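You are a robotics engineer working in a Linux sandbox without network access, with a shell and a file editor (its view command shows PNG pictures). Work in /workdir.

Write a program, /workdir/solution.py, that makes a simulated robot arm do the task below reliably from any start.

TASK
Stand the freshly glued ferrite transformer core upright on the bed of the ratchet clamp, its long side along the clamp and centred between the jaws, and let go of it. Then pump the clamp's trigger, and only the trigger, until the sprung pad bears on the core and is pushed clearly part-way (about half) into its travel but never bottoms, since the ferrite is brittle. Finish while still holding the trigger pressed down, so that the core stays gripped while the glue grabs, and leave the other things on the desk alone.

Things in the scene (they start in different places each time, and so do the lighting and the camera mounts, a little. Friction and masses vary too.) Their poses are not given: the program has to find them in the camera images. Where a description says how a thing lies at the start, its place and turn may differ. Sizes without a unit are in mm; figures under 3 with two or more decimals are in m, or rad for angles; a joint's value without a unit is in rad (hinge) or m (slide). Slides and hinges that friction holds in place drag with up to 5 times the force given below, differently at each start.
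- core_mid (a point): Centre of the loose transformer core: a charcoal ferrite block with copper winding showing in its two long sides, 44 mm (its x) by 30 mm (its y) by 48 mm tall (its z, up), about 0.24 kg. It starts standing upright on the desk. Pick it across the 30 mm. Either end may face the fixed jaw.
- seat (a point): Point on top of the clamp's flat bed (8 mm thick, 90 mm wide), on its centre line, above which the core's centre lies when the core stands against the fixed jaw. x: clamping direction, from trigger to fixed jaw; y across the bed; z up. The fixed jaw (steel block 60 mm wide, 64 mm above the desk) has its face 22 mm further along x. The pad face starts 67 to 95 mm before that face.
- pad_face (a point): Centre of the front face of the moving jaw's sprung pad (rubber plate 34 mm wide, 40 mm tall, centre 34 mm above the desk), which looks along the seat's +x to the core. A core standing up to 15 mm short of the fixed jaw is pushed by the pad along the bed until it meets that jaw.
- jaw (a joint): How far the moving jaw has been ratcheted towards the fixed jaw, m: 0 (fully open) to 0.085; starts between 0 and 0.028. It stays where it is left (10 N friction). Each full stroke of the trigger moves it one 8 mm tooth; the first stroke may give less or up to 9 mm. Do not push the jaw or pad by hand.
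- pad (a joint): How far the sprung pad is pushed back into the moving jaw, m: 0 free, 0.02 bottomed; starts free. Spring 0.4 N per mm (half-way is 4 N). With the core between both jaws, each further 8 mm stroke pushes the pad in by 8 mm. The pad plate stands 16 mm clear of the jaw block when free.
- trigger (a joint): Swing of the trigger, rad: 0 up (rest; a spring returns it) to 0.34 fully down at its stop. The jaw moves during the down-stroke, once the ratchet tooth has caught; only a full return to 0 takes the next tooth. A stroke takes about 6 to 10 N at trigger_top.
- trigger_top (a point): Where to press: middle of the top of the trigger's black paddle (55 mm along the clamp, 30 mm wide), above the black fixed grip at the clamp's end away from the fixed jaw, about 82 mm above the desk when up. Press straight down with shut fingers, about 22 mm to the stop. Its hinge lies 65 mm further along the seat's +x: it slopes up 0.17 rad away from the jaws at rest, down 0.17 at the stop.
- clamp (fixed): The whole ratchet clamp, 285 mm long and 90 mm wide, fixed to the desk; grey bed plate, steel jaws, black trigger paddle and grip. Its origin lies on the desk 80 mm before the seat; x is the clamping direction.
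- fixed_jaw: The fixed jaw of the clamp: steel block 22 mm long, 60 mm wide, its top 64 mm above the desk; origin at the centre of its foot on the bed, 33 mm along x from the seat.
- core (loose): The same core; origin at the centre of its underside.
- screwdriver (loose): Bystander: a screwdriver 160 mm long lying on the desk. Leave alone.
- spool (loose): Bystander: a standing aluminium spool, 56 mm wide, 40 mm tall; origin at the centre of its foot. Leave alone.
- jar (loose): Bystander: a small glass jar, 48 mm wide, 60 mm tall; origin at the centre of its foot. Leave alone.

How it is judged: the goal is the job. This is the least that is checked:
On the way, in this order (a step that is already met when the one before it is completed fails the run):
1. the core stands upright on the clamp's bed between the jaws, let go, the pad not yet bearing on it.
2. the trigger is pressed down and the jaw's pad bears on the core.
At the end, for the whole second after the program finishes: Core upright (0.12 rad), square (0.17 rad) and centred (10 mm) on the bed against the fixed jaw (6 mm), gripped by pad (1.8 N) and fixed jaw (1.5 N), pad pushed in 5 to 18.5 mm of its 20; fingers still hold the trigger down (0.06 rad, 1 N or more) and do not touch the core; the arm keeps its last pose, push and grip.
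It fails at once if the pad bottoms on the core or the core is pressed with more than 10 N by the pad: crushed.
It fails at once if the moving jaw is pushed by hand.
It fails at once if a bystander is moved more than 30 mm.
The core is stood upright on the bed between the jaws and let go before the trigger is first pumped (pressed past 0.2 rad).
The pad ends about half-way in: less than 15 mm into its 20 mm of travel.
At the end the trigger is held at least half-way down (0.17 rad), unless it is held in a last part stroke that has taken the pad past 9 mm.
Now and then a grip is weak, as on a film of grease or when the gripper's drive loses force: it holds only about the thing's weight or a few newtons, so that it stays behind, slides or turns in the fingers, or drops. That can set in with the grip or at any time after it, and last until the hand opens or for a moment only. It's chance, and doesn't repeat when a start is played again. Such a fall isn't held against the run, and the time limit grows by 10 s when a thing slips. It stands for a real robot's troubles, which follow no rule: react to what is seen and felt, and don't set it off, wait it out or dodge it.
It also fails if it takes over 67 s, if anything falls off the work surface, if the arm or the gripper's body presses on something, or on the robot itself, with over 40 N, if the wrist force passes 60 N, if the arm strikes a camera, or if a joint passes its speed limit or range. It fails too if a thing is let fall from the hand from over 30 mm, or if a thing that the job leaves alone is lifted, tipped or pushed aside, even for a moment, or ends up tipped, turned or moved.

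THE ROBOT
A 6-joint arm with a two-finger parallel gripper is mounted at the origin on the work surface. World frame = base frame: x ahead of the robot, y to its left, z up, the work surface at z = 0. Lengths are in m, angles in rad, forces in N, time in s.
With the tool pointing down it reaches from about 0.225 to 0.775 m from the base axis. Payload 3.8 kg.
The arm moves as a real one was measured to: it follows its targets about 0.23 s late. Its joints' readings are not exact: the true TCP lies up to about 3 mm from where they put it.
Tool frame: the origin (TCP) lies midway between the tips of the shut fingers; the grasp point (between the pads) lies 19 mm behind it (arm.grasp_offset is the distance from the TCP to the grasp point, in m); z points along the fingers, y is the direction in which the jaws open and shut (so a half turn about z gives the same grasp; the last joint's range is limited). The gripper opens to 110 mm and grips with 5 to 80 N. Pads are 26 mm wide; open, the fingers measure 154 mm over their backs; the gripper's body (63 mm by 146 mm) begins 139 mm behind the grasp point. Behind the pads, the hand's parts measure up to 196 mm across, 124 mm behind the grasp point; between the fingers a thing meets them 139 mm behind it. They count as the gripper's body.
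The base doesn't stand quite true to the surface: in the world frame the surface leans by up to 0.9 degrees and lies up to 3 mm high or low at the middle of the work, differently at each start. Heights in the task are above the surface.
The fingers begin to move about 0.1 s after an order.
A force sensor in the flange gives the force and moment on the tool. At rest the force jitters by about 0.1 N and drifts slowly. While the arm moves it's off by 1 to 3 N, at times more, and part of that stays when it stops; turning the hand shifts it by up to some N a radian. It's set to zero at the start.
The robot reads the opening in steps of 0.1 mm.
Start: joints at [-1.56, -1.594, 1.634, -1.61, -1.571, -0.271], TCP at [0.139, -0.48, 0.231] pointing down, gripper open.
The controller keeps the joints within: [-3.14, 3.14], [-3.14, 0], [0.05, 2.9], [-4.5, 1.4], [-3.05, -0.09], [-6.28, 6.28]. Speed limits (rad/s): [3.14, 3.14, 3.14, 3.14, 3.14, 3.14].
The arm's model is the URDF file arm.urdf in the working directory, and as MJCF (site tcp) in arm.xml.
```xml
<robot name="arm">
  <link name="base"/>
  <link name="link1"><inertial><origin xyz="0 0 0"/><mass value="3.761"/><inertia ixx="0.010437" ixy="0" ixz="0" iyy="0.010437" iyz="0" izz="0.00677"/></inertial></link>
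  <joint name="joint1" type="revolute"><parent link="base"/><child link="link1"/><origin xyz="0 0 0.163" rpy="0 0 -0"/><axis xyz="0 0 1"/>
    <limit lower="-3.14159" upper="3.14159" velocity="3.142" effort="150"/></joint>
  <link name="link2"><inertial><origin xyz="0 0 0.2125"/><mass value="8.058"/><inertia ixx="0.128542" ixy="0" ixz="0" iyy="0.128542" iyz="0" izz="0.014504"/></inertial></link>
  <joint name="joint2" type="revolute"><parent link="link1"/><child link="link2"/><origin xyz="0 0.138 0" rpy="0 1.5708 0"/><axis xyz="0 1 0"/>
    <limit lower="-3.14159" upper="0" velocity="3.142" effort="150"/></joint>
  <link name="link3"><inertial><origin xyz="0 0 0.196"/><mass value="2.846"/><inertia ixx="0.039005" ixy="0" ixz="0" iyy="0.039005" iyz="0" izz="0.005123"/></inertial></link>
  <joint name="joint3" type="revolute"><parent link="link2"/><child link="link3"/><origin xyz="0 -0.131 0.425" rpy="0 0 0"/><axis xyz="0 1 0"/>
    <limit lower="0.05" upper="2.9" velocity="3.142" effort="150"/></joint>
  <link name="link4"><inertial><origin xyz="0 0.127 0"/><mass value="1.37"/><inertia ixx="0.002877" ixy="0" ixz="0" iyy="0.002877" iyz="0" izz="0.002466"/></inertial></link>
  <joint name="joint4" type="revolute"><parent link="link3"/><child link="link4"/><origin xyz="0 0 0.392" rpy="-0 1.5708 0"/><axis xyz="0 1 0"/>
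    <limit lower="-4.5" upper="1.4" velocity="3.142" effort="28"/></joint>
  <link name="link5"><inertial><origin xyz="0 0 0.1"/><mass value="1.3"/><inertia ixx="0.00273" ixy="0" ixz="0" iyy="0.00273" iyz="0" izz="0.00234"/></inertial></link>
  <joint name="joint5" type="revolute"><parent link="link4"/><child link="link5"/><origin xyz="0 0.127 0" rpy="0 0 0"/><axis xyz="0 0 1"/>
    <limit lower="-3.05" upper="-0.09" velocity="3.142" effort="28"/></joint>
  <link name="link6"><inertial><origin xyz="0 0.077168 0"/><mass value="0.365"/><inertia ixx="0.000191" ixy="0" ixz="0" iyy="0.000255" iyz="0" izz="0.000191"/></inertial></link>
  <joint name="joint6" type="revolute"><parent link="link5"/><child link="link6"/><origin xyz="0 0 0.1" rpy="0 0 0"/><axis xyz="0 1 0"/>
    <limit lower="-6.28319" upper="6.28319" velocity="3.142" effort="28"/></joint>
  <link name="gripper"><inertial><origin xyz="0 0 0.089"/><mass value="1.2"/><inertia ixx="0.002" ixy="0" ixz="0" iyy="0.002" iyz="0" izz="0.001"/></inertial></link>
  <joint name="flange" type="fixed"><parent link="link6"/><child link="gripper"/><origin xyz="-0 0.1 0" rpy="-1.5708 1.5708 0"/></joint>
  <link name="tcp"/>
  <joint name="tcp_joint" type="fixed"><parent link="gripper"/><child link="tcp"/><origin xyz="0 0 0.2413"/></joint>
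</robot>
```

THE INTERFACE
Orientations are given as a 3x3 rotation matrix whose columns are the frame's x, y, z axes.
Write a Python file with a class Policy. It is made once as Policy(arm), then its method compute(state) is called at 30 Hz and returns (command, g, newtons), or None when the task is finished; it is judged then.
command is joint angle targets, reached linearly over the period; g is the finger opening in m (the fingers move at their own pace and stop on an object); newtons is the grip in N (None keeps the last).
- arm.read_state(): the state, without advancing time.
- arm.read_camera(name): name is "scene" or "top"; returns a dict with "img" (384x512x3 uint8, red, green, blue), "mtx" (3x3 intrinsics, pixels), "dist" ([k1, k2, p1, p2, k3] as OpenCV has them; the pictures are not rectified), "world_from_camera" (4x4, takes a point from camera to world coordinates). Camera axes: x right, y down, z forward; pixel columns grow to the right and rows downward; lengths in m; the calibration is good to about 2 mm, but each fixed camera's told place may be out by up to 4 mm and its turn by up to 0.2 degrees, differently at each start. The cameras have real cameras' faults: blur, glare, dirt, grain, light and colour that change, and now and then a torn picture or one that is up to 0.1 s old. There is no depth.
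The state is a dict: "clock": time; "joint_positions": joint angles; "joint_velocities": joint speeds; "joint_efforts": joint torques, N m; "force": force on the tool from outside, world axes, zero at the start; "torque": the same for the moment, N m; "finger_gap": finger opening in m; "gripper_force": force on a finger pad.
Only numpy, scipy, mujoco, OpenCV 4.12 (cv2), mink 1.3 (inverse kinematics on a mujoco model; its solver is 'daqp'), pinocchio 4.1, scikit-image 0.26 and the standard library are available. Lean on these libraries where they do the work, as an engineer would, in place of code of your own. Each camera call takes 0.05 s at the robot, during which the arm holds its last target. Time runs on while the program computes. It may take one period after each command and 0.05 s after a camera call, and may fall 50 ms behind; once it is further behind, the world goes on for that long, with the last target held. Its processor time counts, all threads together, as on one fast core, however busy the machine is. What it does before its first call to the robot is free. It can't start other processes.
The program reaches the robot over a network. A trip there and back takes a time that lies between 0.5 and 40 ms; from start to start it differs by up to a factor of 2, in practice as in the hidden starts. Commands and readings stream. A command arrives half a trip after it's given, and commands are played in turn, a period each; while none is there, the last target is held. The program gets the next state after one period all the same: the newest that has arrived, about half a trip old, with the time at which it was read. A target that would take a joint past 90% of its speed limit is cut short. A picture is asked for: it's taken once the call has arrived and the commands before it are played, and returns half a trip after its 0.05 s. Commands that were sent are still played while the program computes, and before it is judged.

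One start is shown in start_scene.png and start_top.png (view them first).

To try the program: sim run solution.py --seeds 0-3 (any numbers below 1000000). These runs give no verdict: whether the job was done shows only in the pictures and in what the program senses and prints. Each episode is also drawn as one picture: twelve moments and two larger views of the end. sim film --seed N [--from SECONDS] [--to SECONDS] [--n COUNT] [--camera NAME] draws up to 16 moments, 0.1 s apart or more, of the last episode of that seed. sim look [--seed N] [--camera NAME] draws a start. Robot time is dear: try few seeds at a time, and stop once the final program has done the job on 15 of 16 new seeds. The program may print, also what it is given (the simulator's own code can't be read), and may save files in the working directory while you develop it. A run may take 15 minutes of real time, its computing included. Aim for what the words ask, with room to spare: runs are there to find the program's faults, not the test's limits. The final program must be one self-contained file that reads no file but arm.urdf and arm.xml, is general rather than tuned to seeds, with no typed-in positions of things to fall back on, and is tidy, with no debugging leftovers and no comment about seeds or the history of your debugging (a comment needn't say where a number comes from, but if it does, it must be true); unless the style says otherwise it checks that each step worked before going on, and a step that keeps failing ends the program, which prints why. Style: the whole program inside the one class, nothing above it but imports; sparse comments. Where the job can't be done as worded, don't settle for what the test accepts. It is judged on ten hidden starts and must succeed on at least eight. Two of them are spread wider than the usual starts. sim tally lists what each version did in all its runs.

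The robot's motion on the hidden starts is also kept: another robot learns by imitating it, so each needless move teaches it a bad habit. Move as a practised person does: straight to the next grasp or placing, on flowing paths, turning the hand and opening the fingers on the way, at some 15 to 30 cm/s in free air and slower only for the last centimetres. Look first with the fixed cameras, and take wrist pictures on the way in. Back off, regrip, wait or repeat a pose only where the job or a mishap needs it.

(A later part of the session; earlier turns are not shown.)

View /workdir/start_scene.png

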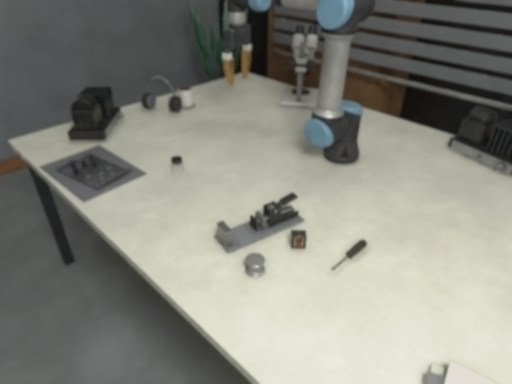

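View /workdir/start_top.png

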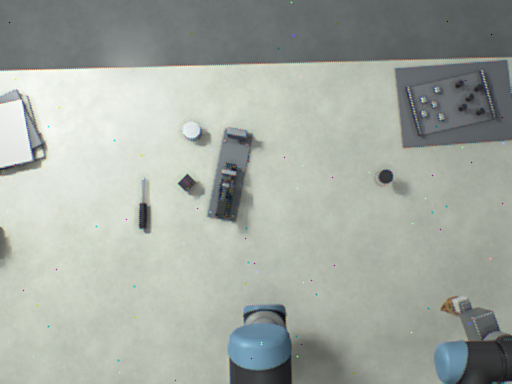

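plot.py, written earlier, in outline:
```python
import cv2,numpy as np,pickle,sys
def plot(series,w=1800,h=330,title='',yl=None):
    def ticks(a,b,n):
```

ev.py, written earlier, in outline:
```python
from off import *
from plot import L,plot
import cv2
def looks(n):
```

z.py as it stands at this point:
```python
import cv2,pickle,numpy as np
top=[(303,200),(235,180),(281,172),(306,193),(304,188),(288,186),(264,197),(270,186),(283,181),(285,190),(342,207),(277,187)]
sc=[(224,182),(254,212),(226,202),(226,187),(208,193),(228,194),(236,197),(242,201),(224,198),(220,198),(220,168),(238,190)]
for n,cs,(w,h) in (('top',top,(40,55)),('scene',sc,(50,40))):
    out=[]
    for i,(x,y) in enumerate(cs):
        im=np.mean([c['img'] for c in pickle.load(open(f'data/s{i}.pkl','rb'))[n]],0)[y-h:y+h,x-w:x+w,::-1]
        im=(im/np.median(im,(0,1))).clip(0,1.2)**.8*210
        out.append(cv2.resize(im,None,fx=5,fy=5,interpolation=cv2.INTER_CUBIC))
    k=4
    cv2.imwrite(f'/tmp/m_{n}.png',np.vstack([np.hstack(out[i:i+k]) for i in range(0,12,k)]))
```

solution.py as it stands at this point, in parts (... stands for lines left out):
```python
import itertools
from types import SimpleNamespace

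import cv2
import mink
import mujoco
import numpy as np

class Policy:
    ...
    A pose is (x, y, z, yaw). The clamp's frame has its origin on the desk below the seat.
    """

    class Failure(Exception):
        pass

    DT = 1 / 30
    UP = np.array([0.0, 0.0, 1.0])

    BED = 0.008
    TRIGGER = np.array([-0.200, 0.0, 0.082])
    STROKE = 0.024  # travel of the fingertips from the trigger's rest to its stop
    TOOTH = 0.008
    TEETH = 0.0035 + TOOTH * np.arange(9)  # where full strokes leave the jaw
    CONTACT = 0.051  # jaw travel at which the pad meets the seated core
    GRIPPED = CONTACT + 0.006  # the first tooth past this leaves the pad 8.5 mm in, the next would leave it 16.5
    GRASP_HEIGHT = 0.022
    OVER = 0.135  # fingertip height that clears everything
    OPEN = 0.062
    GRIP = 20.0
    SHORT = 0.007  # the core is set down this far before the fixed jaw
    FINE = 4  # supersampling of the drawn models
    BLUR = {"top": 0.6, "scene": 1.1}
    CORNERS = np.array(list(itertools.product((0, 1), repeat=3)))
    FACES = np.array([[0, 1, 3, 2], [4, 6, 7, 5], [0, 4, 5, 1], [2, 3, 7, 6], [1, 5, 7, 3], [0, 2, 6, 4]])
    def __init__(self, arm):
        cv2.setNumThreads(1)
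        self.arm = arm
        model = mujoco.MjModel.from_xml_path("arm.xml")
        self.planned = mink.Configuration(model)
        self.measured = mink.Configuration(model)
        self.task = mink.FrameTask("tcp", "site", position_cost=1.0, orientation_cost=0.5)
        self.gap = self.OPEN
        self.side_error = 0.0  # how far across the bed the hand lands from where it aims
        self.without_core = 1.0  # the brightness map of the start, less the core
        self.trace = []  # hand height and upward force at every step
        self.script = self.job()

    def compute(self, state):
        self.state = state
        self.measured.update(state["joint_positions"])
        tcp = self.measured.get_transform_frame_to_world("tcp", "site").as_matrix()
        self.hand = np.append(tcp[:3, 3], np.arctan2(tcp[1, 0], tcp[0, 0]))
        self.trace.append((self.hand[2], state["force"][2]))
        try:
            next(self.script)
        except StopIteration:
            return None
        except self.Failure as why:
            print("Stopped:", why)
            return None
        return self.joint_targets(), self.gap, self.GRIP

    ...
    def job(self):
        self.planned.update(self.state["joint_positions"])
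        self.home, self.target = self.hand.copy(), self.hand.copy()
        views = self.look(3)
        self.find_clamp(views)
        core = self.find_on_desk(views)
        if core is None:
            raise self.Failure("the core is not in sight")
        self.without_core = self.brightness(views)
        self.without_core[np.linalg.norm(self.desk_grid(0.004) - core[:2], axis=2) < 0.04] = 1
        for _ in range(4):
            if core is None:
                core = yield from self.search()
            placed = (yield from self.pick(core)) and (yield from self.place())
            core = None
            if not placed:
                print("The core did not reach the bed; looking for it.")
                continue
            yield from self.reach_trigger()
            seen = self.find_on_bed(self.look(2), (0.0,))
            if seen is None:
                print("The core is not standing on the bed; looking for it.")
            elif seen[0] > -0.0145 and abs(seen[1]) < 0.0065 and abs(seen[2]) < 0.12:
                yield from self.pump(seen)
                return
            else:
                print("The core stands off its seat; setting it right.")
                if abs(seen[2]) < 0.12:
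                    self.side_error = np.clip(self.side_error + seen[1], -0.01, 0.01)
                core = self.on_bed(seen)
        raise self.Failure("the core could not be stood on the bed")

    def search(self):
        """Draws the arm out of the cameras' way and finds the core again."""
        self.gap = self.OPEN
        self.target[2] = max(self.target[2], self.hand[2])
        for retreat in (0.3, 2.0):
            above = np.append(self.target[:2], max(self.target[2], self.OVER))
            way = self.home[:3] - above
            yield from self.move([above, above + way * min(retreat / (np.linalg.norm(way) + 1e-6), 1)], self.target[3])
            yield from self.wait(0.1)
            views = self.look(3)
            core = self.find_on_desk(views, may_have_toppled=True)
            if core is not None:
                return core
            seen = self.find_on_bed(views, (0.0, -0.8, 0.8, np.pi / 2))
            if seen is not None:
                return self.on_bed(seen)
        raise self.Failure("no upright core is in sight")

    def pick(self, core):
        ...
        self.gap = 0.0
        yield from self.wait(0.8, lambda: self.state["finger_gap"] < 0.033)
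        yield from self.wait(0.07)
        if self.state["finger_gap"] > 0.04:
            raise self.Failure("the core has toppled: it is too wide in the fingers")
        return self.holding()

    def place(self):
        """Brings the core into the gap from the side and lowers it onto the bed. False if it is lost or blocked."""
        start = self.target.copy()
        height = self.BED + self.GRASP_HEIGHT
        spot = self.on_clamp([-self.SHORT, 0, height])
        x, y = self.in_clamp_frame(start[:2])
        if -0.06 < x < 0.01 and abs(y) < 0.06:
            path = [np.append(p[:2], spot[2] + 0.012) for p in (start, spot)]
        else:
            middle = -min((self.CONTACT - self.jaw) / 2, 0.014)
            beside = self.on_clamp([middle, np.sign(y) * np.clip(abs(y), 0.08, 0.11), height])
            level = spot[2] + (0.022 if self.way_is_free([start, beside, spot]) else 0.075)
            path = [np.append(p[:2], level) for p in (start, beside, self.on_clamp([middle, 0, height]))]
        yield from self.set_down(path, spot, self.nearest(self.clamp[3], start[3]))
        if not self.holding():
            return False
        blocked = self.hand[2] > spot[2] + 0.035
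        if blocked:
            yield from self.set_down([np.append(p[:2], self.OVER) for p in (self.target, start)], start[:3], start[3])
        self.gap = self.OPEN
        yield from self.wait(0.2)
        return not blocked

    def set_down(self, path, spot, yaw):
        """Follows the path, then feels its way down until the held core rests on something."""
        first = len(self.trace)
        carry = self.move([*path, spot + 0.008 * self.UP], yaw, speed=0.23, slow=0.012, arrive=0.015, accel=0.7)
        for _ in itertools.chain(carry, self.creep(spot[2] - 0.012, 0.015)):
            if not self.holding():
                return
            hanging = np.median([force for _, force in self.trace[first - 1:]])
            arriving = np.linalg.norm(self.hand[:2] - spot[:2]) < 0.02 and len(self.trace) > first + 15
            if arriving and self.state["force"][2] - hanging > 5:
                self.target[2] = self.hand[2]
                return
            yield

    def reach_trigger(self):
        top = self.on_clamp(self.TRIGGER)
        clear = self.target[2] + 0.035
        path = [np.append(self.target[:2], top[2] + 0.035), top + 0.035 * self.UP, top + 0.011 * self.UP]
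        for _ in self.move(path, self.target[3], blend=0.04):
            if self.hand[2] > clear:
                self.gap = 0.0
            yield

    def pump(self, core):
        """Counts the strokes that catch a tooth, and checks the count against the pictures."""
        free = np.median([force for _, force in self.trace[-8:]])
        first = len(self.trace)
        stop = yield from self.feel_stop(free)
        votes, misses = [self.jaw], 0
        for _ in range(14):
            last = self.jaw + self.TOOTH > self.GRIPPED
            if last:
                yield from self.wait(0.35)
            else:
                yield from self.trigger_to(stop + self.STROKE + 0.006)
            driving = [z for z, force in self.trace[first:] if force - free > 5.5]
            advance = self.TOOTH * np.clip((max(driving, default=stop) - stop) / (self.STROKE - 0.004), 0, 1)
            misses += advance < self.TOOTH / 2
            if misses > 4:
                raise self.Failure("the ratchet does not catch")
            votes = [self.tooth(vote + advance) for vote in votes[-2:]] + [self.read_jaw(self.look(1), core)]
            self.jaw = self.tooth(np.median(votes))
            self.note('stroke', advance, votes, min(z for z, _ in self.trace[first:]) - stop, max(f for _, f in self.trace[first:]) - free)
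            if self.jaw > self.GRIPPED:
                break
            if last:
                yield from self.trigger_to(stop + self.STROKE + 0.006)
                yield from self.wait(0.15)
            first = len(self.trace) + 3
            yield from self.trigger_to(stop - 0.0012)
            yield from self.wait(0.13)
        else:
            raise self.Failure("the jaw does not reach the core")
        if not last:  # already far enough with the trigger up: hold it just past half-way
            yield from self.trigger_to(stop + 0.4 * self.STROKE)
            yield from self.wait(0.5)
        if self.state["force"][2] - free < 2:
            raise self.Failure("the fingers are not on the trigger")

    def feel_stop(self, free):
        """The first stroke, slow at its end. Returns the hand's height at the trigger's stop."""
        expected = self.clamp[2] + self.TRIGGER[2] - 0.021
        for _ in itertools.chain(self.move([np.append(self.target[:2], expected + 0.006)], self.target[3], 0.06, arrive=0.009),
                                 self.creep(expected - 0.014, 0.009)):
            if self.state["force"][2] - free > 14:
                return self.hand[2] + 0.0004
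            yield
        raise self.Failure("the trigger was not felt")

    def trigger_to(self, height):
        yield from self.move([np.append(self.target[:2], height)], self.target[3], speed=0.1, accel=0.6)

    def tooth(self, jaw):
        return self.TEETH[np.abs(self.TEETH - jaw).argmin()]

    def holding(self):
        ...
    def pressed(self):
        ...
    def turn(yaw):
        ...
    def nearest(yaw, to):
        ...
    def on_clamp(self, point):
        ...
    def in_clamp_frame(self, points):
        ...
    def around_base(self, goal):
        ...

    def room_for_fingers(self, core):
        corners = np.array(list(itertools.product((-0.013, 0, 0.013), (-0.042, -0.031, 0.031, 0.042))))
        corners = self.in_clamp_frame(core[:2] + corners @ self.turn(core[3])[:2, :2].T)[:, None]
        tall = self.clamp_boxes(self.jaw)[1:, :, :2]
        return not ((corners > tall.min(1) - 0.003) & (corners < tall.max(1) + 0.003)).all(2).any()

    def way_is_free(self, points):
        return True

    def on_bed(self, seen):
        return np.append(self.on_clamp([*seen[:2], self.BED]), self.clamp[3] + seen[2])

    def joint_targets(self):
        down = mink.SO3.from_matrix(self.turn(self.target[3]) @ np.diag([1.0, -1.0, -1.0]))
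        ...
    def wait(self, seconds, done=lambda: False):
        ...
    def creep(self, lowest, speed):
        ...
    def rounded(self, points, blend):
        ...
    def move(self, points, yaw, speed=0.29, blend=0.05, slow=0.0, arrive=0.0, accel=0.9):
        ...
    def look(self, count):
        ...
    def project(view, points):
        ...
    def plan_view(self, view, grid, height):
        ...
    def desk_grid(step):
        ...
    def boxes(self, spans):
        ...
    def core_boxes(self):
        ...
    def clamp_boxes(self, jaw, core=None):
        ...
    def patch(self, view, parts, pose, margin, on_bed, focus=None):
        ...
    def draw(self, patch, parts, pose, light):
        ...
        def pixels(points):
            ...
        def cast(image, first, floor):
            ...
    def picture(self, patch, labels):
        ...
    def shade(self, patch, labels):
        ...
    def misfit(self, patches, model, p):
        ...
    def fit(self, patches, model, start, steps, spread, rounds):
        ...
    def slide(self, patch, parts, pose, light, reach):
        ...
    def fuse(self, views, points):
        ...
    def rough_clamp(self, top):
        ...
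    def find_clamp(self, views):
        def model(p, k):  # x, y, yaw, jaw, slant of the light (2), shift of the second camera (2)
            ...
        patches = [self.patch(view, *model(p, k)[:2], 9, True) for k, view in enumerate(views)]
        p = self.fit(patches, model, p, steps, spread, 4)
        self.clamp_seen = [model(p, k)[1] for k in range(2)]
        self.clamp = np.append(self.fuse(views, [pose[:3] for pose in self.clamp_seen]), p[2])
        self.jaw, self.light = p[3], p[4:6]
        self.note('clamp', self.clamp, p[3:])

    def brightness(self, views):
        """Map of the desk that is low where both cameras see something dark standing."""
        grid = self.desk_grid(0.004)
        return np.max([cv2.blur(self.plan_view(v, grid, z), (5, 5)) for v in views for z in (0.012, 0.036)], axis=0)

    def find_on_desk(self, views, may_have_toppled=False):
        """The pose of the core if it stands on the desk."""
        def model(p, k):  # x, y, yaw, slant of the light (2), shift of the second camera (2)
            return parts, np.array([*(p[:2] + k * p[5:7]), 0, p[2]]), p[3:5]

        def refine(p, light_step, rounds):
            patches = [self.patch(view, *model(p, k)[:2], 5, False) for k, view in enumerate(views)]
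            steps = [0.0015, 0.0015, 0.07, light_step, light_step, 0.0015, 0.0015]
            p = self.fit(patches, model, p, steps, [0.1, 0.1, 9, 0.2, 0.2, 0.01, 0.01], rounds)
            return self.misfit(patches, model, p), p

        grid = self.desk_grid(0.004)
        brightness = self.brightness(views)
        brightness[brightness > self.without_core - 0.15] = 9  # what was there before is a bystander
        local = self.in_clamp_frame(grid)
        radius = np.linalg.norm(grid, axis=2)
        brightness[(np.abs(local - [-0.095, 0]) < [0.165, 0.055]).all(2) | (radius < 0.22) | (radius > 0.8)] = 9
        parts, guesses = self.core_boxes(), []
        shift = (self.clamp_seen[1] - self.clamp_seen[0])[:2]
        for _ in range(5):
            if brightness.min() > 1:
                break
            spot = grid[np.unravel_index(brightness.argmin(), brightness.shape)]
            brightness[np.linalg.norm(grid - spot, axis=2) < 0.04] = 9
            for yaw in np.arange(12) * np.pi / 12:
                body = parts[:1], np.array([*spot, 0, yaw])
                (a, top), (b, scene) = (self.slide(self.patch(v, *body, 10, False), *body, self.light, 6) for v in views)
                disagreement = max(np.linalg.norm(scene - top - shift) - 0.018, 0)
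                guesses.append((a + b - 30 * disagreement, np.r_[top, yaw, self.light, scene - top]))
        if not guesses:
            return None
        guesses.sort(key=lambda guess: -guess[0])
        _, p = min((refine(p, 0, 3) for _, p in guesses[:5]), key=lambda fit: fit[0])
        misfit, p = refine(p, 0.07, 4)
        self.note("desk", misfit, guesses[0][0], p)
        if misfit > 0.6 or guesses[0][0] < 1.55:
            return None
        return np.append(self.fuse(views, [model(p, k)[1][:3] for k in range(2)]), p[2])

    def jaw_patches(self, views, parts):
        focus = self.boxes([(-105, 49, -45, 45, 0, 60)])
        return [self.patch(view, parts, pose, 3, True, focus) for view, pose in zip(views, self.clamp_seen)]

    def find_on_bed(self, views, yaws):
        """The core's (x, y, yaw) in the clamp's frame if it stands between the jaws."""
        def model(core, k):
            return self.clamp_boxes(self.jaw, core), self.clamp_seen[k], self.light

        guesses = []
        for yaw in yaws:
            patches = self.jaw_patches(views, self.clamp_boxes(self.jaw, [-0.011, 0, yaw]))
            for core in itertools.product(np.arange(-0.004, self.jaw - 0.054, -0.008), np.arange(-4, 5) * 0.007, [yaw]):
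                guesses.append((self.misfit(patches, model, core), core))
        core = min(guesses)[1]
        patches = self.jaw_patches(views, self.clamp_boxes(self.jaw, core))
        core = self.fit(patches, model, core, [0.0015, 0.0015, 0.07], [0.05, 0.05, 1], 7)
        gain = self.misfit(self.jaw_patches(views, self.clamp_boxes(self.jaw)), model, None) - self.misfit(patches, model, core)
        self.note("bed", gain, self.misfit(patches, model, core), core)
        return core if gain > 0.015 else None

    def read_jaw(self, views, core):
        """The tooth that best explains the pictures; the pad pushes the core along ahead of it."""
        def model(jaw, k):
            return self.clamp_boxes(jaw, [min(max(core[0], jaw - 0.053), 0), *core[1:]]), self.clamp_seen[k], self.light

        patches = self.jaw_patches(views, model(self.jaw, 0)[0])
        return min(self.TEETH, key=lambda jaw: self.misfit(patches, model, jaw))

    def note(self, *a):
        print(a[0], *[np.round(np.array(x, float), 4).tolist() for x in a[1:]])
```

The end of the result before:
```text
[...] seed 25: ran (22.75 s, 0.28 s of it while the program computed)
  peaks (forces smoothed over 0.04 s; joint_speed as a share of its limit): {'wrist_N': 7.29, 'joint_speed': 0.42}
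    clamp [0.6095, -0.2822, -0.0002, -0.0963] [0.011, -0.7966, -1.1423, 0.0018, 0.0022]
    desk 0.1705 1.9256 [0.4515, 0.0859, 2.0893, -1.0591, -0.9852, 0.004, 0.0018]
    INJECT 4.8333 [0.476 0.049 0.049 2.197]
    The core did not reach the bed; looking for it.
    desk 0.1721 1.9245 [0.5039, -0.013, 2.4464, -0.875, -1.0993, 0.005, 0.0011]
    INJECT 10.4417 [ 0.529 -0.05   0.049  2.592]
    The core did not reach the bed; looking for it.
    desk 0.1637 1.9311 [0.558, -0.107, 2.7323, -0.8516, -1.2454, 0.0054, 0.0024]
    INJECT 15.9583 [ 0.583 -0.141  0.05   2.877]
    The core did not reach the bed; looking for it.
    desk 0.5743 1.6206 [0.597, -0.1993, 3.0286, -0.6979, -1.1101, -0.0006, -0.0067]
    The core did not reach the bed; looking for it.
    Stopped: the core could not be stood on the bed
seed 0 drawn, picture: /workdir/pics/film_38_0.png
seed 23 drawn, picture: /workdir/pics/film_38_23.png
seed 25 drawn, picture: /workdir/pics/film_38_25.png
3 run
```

```bash
cd /workdir; cat > drops.py <<'E'
from plot import *
rows=[]
for n,ps in (('j0',[(.564,.306),(.581,.1245),(.602,.002)]),('j23',[(.567,.215),(.606,.102),(.645,-.08)]),('j25',[(.504,-.013),(.558,-.107),(.597,-.199)])):
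  d,a=L(n); idx=sorted({s[0] for s in d['shots']}); r=[]
  for i,p in zip(idx[-3:],ps):
   for cam in ('top','scene'):
    sh=[s[2] for s in d['shots'] if s[0]==i and s[1]==cam]; im=np.mean([s['img'] for s in sh],0)
    q=sh[0]['mtx']@(np.linalg.inv(sh[0]['world_from_camera'])@np.r_[p,.02,1])[:3]; u=(q[:2]/q[2]).astype(int)
    im=im[u[1]-26:u[1]+26,u[0]-26:u[0]+26,::-1]; r.append((im/np.percentile(im,90,axis=(0,1))).clip(0,1.1)**.7*230)
  rows.append(np.hstack(r))
cv2.imwrite('/tmp/a.png',cv2.resize(np.vstack(rows).astype(np.uint8),None,fx=6,fy=6,interpolation=cv2.INTER_CUBIC))
E
python3 drops.py; python3 plot.py j0 4 12
```

View /tmp/a.png

View /tmp/p.png

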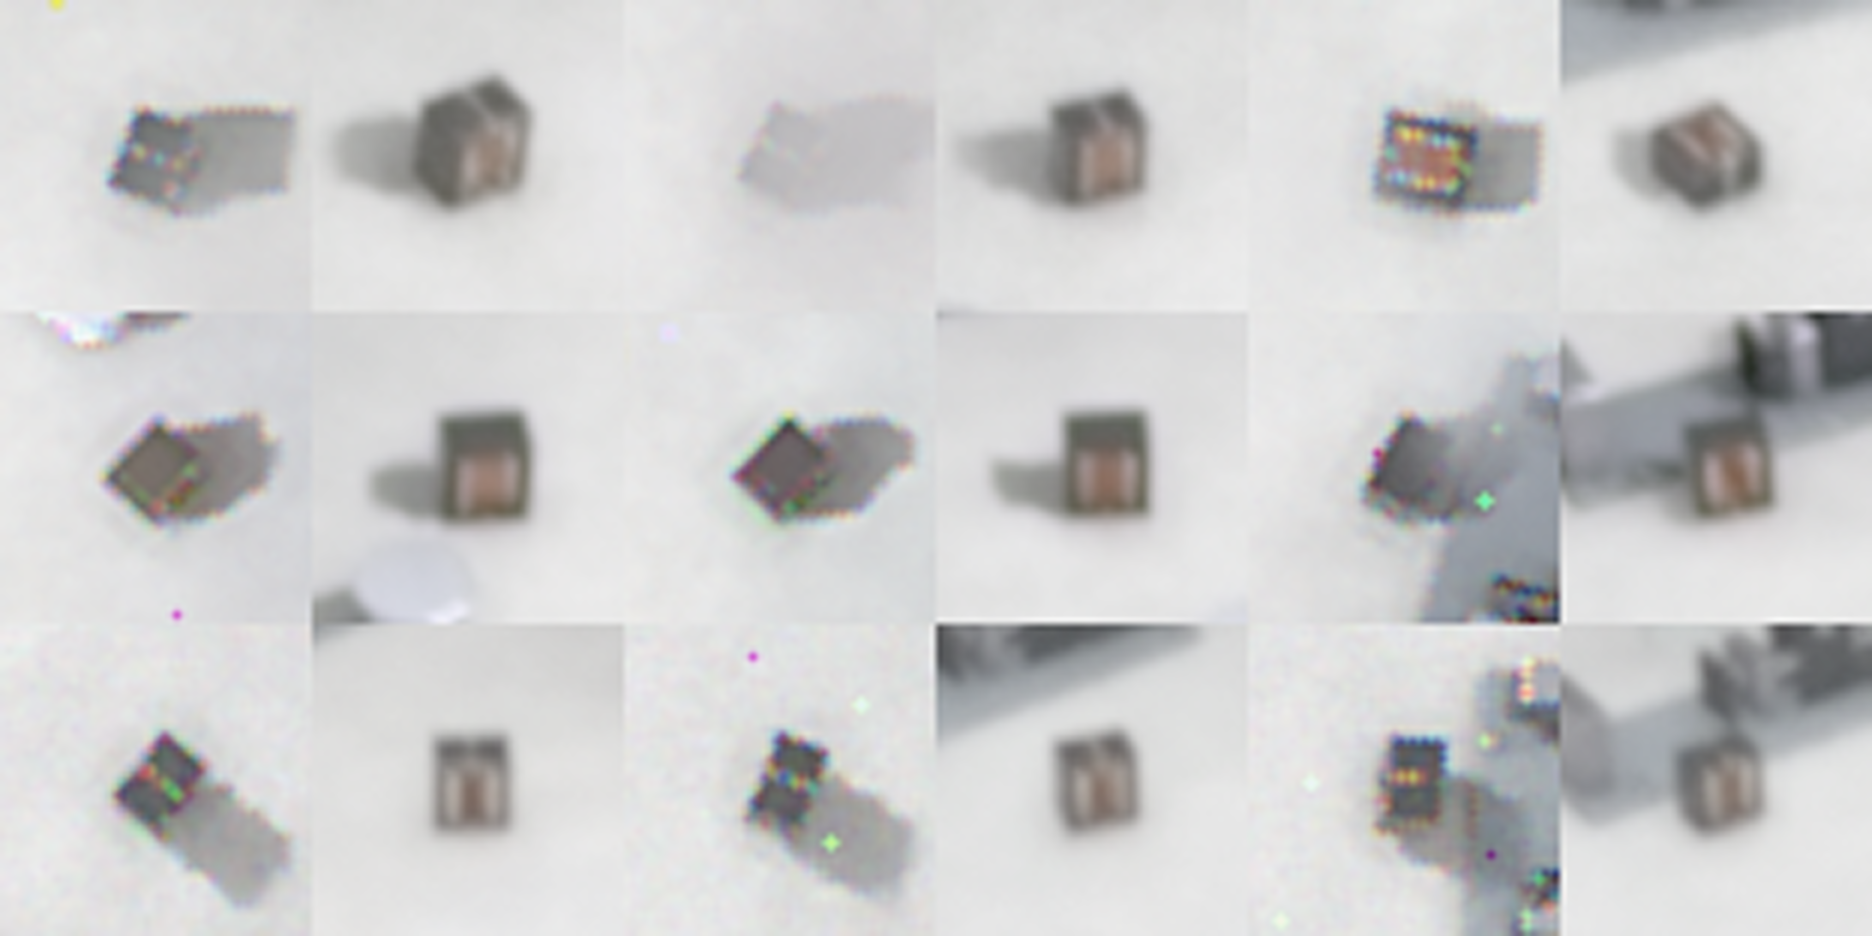

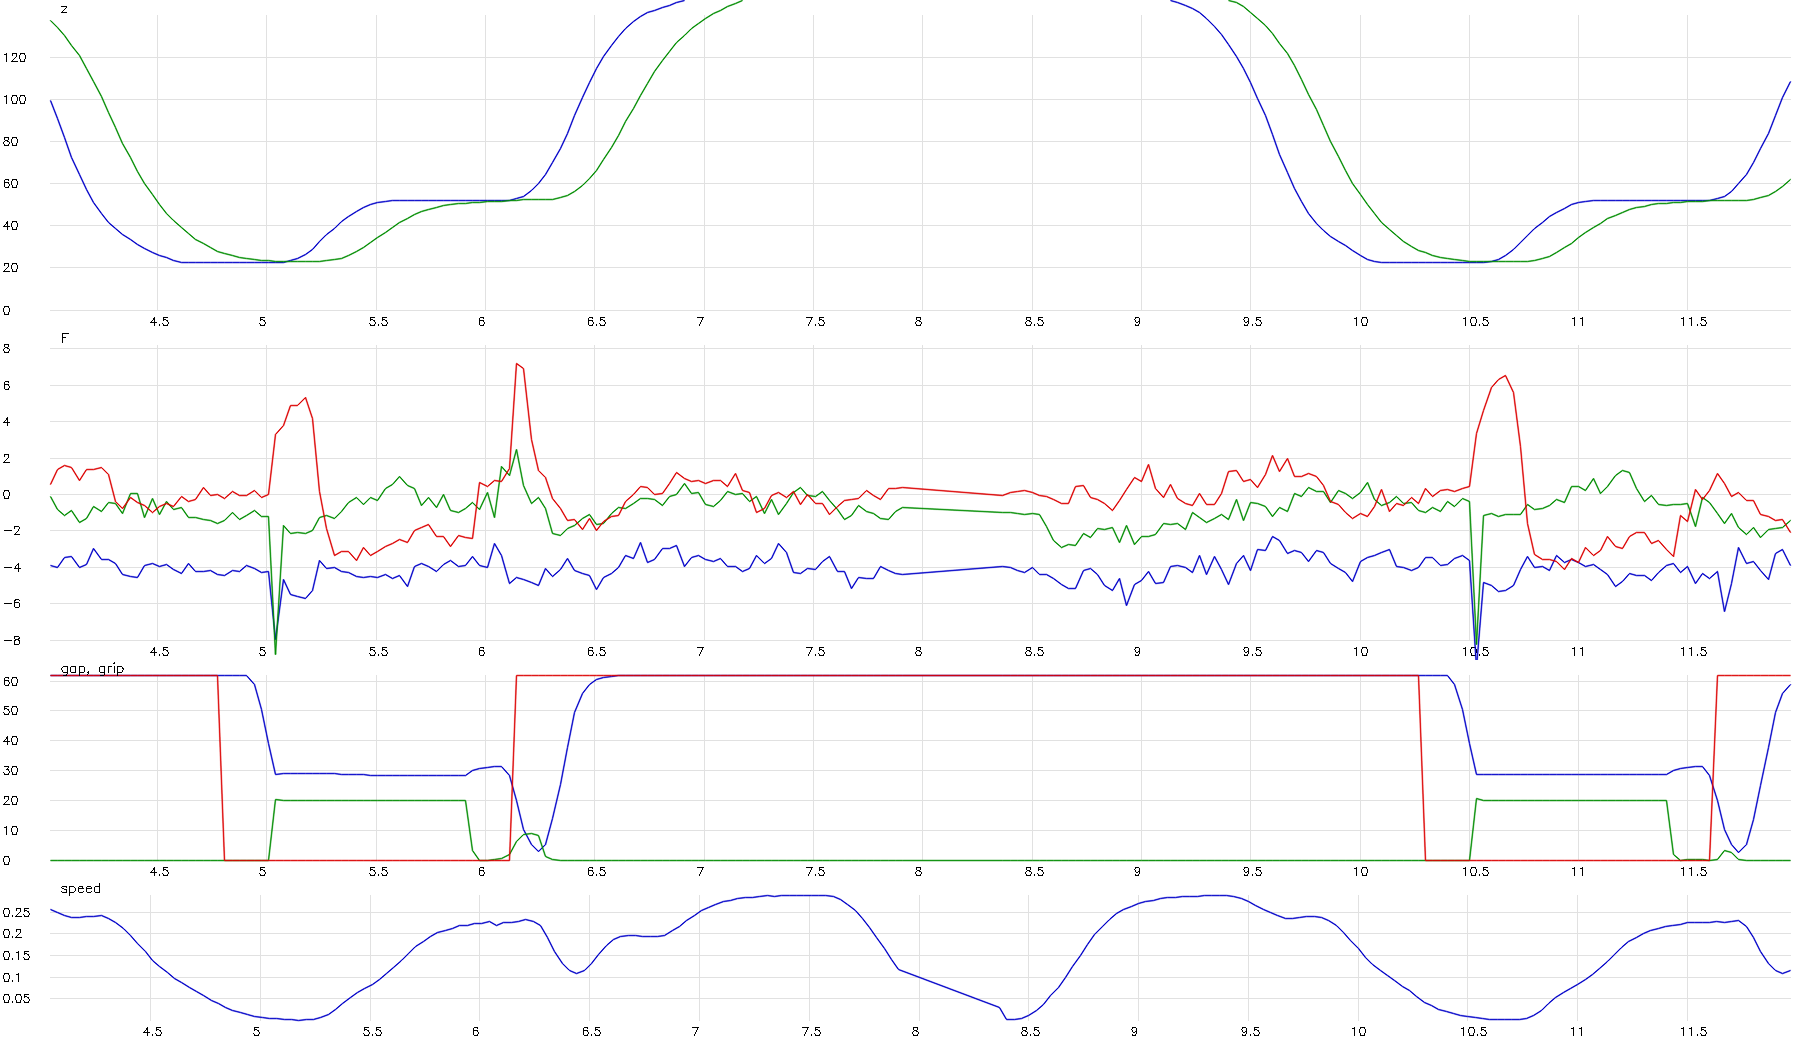

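```bash
cd /workdir; python3 - <<'E'
s=open('solution.py').read()
def rep(a,b):
    global s
    assert s.count(a)==1,(a,s.count(a)); s=s.replace(a,b)
def between(a,b,new):
    global s
    i=s.index(a); j=s.index(b,i); s=s[:i]+new+s[j:]
between("        self.without_core = self.brightness","        for _ in range(4):","        self.remember_desk(views)\n")
rep("        self.without_core = 1.0  # the brightness map of the start, less the core\n","")
rep("self.trace = []  # hand height and upward force at every step","self.heights, self.forces = [], []  # of the hand, at every step")
rep('''        self.trace.append((self.hand[2], state["force"][2]))''','''        self.heights.append(self.hand[2])
        self.forces.append(np.array(state["force"]))''')
rep("            core = self.find_on_desk(views, may_have_toppled=True)\n","""            changes = [SimpleNamespace(**{**vars(view), "grey": np.minimum(view.grey / bare.grey.clip(0.1), 1.1)})
                       for view, bare in zip(views, self.bare)]
            core = self.find_on_desk(changes, may_have_toppled=True)
""")
between("    def place(self):","    def reach_trigger",'''    def place(self):
        """Brings the core into the gap from the side and lowers it onto the bed. False if it is lost or blocked."""
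        start = self.target.copy()
        height = self.BED + self.GRASP_HEIGHT
        spot = self.on_clamp([-self.SHORT, 0, height])
        x, y = self.in_clamp_frame(start[:2])
        if -0.06 < x < 0.01 and abs(y) < 0.04:
            corners, level = [start, spot], 0.012
        else:
            middle = -min((self.CONTACT - self.jaw) / 2, 0.014)
            beside = self.on_clamp([middle, np.sign(y) * min(abs(y), 0.11), height])
            corners = [start, beside, self.on_clamp([middle, 0, height])]
            level = 0.026 if self.way_is_free(start, beside) else 0.075  # low, a dropped core stays upright
        path = [np.append(corner[:2], spot[2] + level) for corner in corners]
        rests = yield from self.set_down(path, spot, self.nearest(self.clamp[3], start[3]))
        if not self.holding():
            return False
        if not rests:
            self.target[:3] = self.hand[:3]
            yield from self.set_down([np.append(p[:2], self.OVER) for p in (self.hand, start)], start[:3], start[3])
        self.gap = self.OPEN
        yield from self.wait(0.2)
        return rests

    def set_down(self, path, spot, yaw):
        """Follows the path, then feels its way down. False if the core is lost or runs into something."""
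        first = len(self.forces)
        carry = self.move([*path, spot + 0.008 * self.UP], yaw, speed=0.19, slow=0.012, arrive=0.015, accel=0.7)
        for _ in itertools.chain(carry, self.creep(spot[2] - 0.012, 0.015)):
            if not self.holding():
                return False
            if len(self.forces) > first + 18:
                push = self.forces[-1] - np.median(self.forces[-10:], axis=0)
                if push[2] > 5 and np.linalg.norm(self.hand[:2] - spot[:2]) < 0.02 and self.hand[2] < spot[2] + 0.035:
                    self.target[2] = self.hand[2]
                    return True
                if np.linalg.norm(push) > 12:
                    return False
            yield
        return True

''')
between("    def pump(self, core):","    def trigger_to",'''    def pump(self, core):
        """Counts the strokes that catch a tooth, checks the count against the pictures, and ends holding the last."""
        free = np.median(self.forces[-8:], axis=0)[2]
        first = len(self.forces)
        stop, down = yield from self.feel_stop(free)
        up = stop + self.STROKE + 0.006
        votes, misses = [self.jaw], 0
        for stroke in range(14):
            last = self.jaw + self.TOOTH > self.GRIPPED
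            yield from self.wait(0.35) if last else self.trigger_to(up)
            caught = [z for z, force in zip(self.heights[first:], self.forces[first:]) if force[2] - free > 5.5]
            advance = self.TOOTH * np.clip((max(caught, default=stop) - stop) / (self.STROKE - 0.004), 0, 1)
            if stroke > 0 and advance < self.TOOTH / 2:
                misses += 1
            if misses > 3:
                raise self.Failure("the ratchet does not catch")
            votes = [self.tooth(vote + advance) for vote in votes[-2:]] + [self.read_jaw(self.look(1), core)]
            self.jaw = self.tooth(np.median(votes))
            self.note('stroke', advance, votes, min(self.heights[first:]) - stop, max(f[2] for f in self.forces[first:]) - free)
            if self.jaw > self.GRIPPED:
                break
            if last:
                yield from self.trigger_to(up)
            yield from self.wait(0.15 * (misses + last))
            first = len(self.forces) + 3
            yield from self.trigger_to(down)
            yield from self.wait(0.13)
        else:
            raise self.Failure("the jaw does not reach the core")
        if not last:  # far enough already with the trigger up: hold it just past half-way
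            yield from self.trigger_to(stop + 0.4 * self.STROKE)
            yield from self.wait(0.5)
        if self.state["force"][2] - free < 2:
            raise self.Failure("the fingers are not on the trigger")

    def feel_stop(self, free):
        """The first stroke, slow at its end. Returns the height of the stop and a target that just bears on it."""
        expected = self.clamp[2] + self.TRIGGER[2] - 0.021
        press = self.move([np.append(self.target[:2], expected + 0.006)], self.target[3], 0.06, arrive=0.009)
        for _ in itertools.chain(press, self.creep(expected - 0.014, 0.009)):
            force = self.state["force"][2] - free
            stiffness = (self.forces[-1][2] - self.forces[-3][2]) / max(self.heights[-3] - self.heights[-1], 1e-4)
            if force > 30 or (force > 14 and stiffness > self.STIFFNESS / 2):
                return self.hand[2] + 0.0004, self.hand[2] - (force - 5) / self.STIFFNESS
            yield
        raise self.Failure("the trigger was not felt")

''')
rep("    UP = np.array([0.0, 0.0, 1.0])\n","    UP = np.array([0.0, 0.0, 1.0])\n    STIFFNESS = 12000  # N/m, of the arm pressing down\n")
rep('''    def way_is_free(self, points):
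        return True
''','''    def way_is_free(self, start, beside):
        """Whether the core can go from its start to beside the gap, and on into it, without being lifted high."""
        way = np.linspace(start[:2], beside[:2], 50)
        x, y = self.in_clamp_frame(way).T
        if ((np.abs(y) < 0.065) & (np.abs(x - x[-1]) > 0.01)).any():
            return False
        way = np.vstack([way, np.linspace(beside[:2], self.clamp[:2], 10)])
        return not (np.linalg.norm(way[:, None] - self.clutter, axis=2) < 0.045).any()
''')
between("    def brightness(self, views):","    def jaw_patches",'''    def find_on_desk(self, views, may_have_toppled=False):
        """The pose of the core if it stands on the desk."""
        def model(p, k, parts):  # x, y, yaw, slant of the light (2), shift of the second camera (2)
            return parts, np.array([*(p[:2] + k * p[5:7]), 0, p[2]]), p[3:5]

        def refine(p, parts, light_step, rounds):
            shape = functools.partial(model, parts=parts)
            patches = [self.patch(view, *shape(p, k)[:2], 5, False) for k, view in enumerate(views)]
            steps = [0.0015, 0.0015, 0.07, light_step, light_step, 0.0015, 0.0015]
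            p = self.fit(patches, shape, p, steps, [0.1, 0.1, 9, 0.2, 0.2, 0.01, 0.01], rounds)
            return self.misfit(patches, shape, p), p

        def matches(body):
            found = []
            for spot, yaw in itertools.product(spots, np.arange(12) * np.pi / 12):
                pose = np.array([*spot, 0, yaw])
                (a, top), (b, scene) = (self.slide(self.patch(v, body, pose, 10, False), body, pose, self.light, 6) for v in views)
                disagreement = max(np.linalg.norm(scene - top - shift) - 0.018, 0)
                found.append((a + b - 30 * disagreement, np.r_[top, yaw, self.light, scene - top]))
            return sorted(found, key=lambda match: -match[0])

        def best_fit(parts, found):
            _, p = min((refine(p, parts, 0, 3) for _, p in found[:5]), key=lambda fit: fit[0])
            return refine(p, parts, 0.07, 4)

        spots = self.dark_spots(views)
        shift = (self.clamp_seen[1] - self.clamp_seen[0])[:2]
        upright = self.core_boxes()
        found = matches(upright[:1])
        self.note("desk", found[0][0])
        if found[0][0] < 1.55:
            return None
        misfit, p = best_fit(upright, found)
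        self.note("desk", misfit, p)
        if may_have_toppled:
            lying = self.boxes([(-22, 22, -24, 24, 0, 29.4), (-14, 14, -15, 15, 29.4, 29.6)])
            self.note("lying", best_fit(lying, matches(lying[:1]))[0])
            if best_fit(lying, matches(lying[:1]))[0] < misfit:
                raise self.Failure("the core has toppled onto its side")
        if misfit > 0.6:
            return None
        self.core_seen = [model(p, k, upright) for k in range(2)]
        return np.append(self.fuse(views, [pose[:3] for _, pose, _ in self.core_seen]), p[2])

    def dark_spots(self, views):
        """The places within reach and off the clamp where both cameras most clearly see something dark standing."""
        grid = self.desk_grid(0.004)
        brightness = np.max([cv2.blur(self.plan_view(v, grid, z), (5, 5)) for v in views for z in (0.012, 0.036)], axis=0)
        radius = np.linalg.norm(grid, axis=2)
        on_clamp = (np.abs(self.in_clamp_frame(grid) - [-0.095, 0]) < [0.165, 0.055]).all(2)
        brightness[on_clamp | (radius < 0.22) | (radius > 0.8)] = np.inf
        spots = []
        for _ in range(5):
            spots.append(grid[np.unravel_index(brightness.argmin(), brightness.shape)])
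            brightness[np.linalg.norm(grid - spots[-1], axis=2) < 0.04] = np.inf
        return spots

    def remember_desk(self, views):
        """Paints the core out of the first pictures; whatever else shows in them is clutter to keep clear of."""
        for view, (parts, pose, light) in zip(views, self.core_seen):
            patch = self.patch(view, parts, pose, 35, False)
            drawn = self.draw(patch, parts, pose, light)[::self.FINE, ::self.FINE]
            patch.grey[cv2.dilate(drawn, np.ones((7, 7))) > 0] = 1
        self.bare = views
        grid = self.desk_grid(0.004)
        contrast = np.max([cv2.blur(np.abs(self.plan_view(v, grid, 0.02) - 1), (4, 4)) for v in views], axis=0)
        x, y = np.moveaxis(self.in_clamp_frame(grid), 2, 0)
        self.clutter = grid[(contrast > 0.17) & ~((x > -0.33) & (x < 0.08) & (np.abs(y) < 0.075))]

''')
rep("import itertools\n","import functools\nimport itertools\n")
rep("return core if gain > 0.015 else None","return core if gain > 0.015 and abs(core[1]) < 0.03 else None")
open('solution.py','w').write(s)
E
cat > ev3.py <<'E'
from ev import *
from types import SimpleNamespace
import glob,os
def start(d):
    P=Policy(Arm(d)); P.target=np.array([.139,-.48,.231,0]); n=P.note; P.note=lambda *a:None
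    v=P.look(3); P.find_clamp(v); c=P.find_on_desk(v); raw=v[0].grey.copy(); P.remember_desk(v); P.note=n; return P,c,raw
tiles=[]
D=[pickle.load(open(f'data/s{i}.pkl','rb')) for i in range(14)]+[looks(n)[0][0] for n in [f'd{i}' for i in range(14,22)]+['i22','i23','i25']]
for d in D:
    P,c,raw=start(d); x,y=P.in_clamp_frame(c[:2]); b=P.on_clamp([-.014,np.sign(y)*min(abs(y),.11),0]); free=P.way_is_free(c,b)
    im=cv2.cvtColor((raw.clip(0,1.2)*200).astype(np.uint8),cv2.COLOR_GRAY2BGR)
    for u in P.project(P.bare[0],np.c_[P.clutter,np.full(len(P.clutter),.02)]).astype(int)[::2]:
        if 0<=u[0]<512 and 0<=u[1]<384: im[u[1],u[0]]=(255,80,0)
    cv2.polylines(im,[P.project(P.bare[0],np.array([c[:3],b,P.clamp[:3]])).astype(np.int32)],False,(0,160,0) if free else (0,0,255),2)
    tiles.append(im[90:290,80:400])
cv2.imwrite('/tmp/a.png',cv2.resize(np.vstack([np.hstack(tiles[i:i+5]) for i in range(0,25,5)]),None,fx=1.2,fy=1.2))
for n in ('j0','j23','j25','i23','i25','i22','b1'):
    ls=looks(n); P,c,_=start(ls[0][0])
    for d,h in ls[1:4]:
        if len(d['top'])<3: continue
        P.arm=Arm(d); P.target=h; vs=P.look(3); print('==',n)
        ch=[SimpleNamespace(**{**vars(v),'grey':np.minimum(v.grey/b.grey.clip(.1),1.1)}) for v,b in zip(vs,P.bare)]
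        try:
            r=P.find_on_desk(ch,True); print('->',r)
            if r is None: print('->',P.find_on_bed(vs,(0,-.8,.8,1.57)))
        except P.Failure as e: print('->',e)
E
export OMP_NUM_THREADS=1 OPENBLAS_NUM_THREADS=1; python3 ev3.py
```

View /tmp/a.png

```text
== j0
desk 1.9213
desk 0.0991 [0.5809, 0.1244, 2.6661, 0.3588, -1.2151, -0.0023, -0.0044]
lying 0.2447
-> [0.58052981 0.12285438 0.00039633 2.66609308]
== j0
desk 1.7883
desk 0.4315 [0.602, 0.0021, 2.9248, 0.1338, -1.1927, 0.0041, -0.0022]
lying 0.3107
-> the core has toppled onto its side
== j23
desk 1.9314
desk 0.197 [0.5669, 0.215, 2.3865, 0.165, -0.7298, -0.0017, 0.0029]
lying 0.4032
-> [ 0.56598809  0.21634868 -0.00004329  2.38647197]
== j23
desk 1.9381
desk 0.1876 [0.6058, 0.1024, 2.3681, 0.2394, -0.8405, -0.0015, 0.0026]
lying 0.4026
-> [ 0.60491498  0.10360667 -0.00004322  2.36813491]
== j23
desk 1.8944
desk 0.3141 [0.6452, -0.0793, 2.641, 0.2449, -1.0211, -0.0024, 0.0008]
lying 0.462
-> [ 0.64406589 -0.07873126  0.00011742  2.64100425]
== j25
desk 1.9257
desk 0.1816 [0.5038, -0.0131, 2.4501, -0.8615, -1.1033, 0.005, 0.0014]
lying 0.3607
-> [ 0.50543252 -0.01333269 -0.00038779  2.45014243]
== j25
desk 1.9343
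desk 0.1675 [0.5579, -0.1071, 2.7264, -0.8188, -1.2003, 0.0053, 0.0022]
lying 0.4844
-> [ 0.55972079 -0.10710717 -0.00044463  2.72636447]
== j25
desk 1.9145
desk 0.2342 [0.5971, -0.1995, -0.1123, -0.7434, -1.0836, 0.004, 0.0036]
lying 0.4921
-> [ 0.59822037 -0.19896317 -0.0004263  -0.1123497 ]
== i23
desk 1.7301
desk 0.4728 [0.5373, 0.1305, 2.3478, -0.0279, -0.9231, 0.0027, 0.0056]
lying 0.2623
-> the core has toppled onto its side
== i23
desk 1.7477
desk 0.4198 [0.5416, 0.1359, 2.3718, 0.0964, -1.0846, 0.0025, 0.0053]
lying 0.2455
-> the core has toppled onto its side
== i23
desk 1.724
desk 0.4906 [0.546, 0.1411, 2.3862, 0.0503, -0.9084, 0.0021, 0.0048]
lying 0.2823
-> the core has toppled onto its side
== i25
desk 1.9202
desk 0.194 [0.4518, 0.085, 2.1458, -0.9484, -0.9383, 0.0044, 0.002]
lying 0.3561
-> [ 0.45307853  0.08519136 -0.00038244  2.1457877 ]
== i25
desk 1.5491
-> None
bed 0.1796 0.2623 [-0.0031, -0.0346, 0.8571]
-> None
== i25
desk 1.506
-> None
bed 0.1447 0.2553 [-0.0012, -0.0382, 0.9761]
-> None
== i22
desk 1.9298
desk 0.1932 [0.5638, 0.271, 2.2867, 0.9196, -0.8685, 0.0042, 0.0062]
lying 0.4863
-> [ 0.56475957  0.27335669 -0.00063726  2.28673919]
== b1
desk 1.2742
-> None
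bed 0.0451 0.1794 [-0.0067, 0.0023, -0.0091]
-> [-0.00673399  0.00234461 -0.00905967]
== b1
desk 1.0217
-> None
bed 0.0461 0.1742 [-0.0067, 0.0023, -0.0046]
-> [-0.00666293  0.00233103 -0.0046272 ]
```

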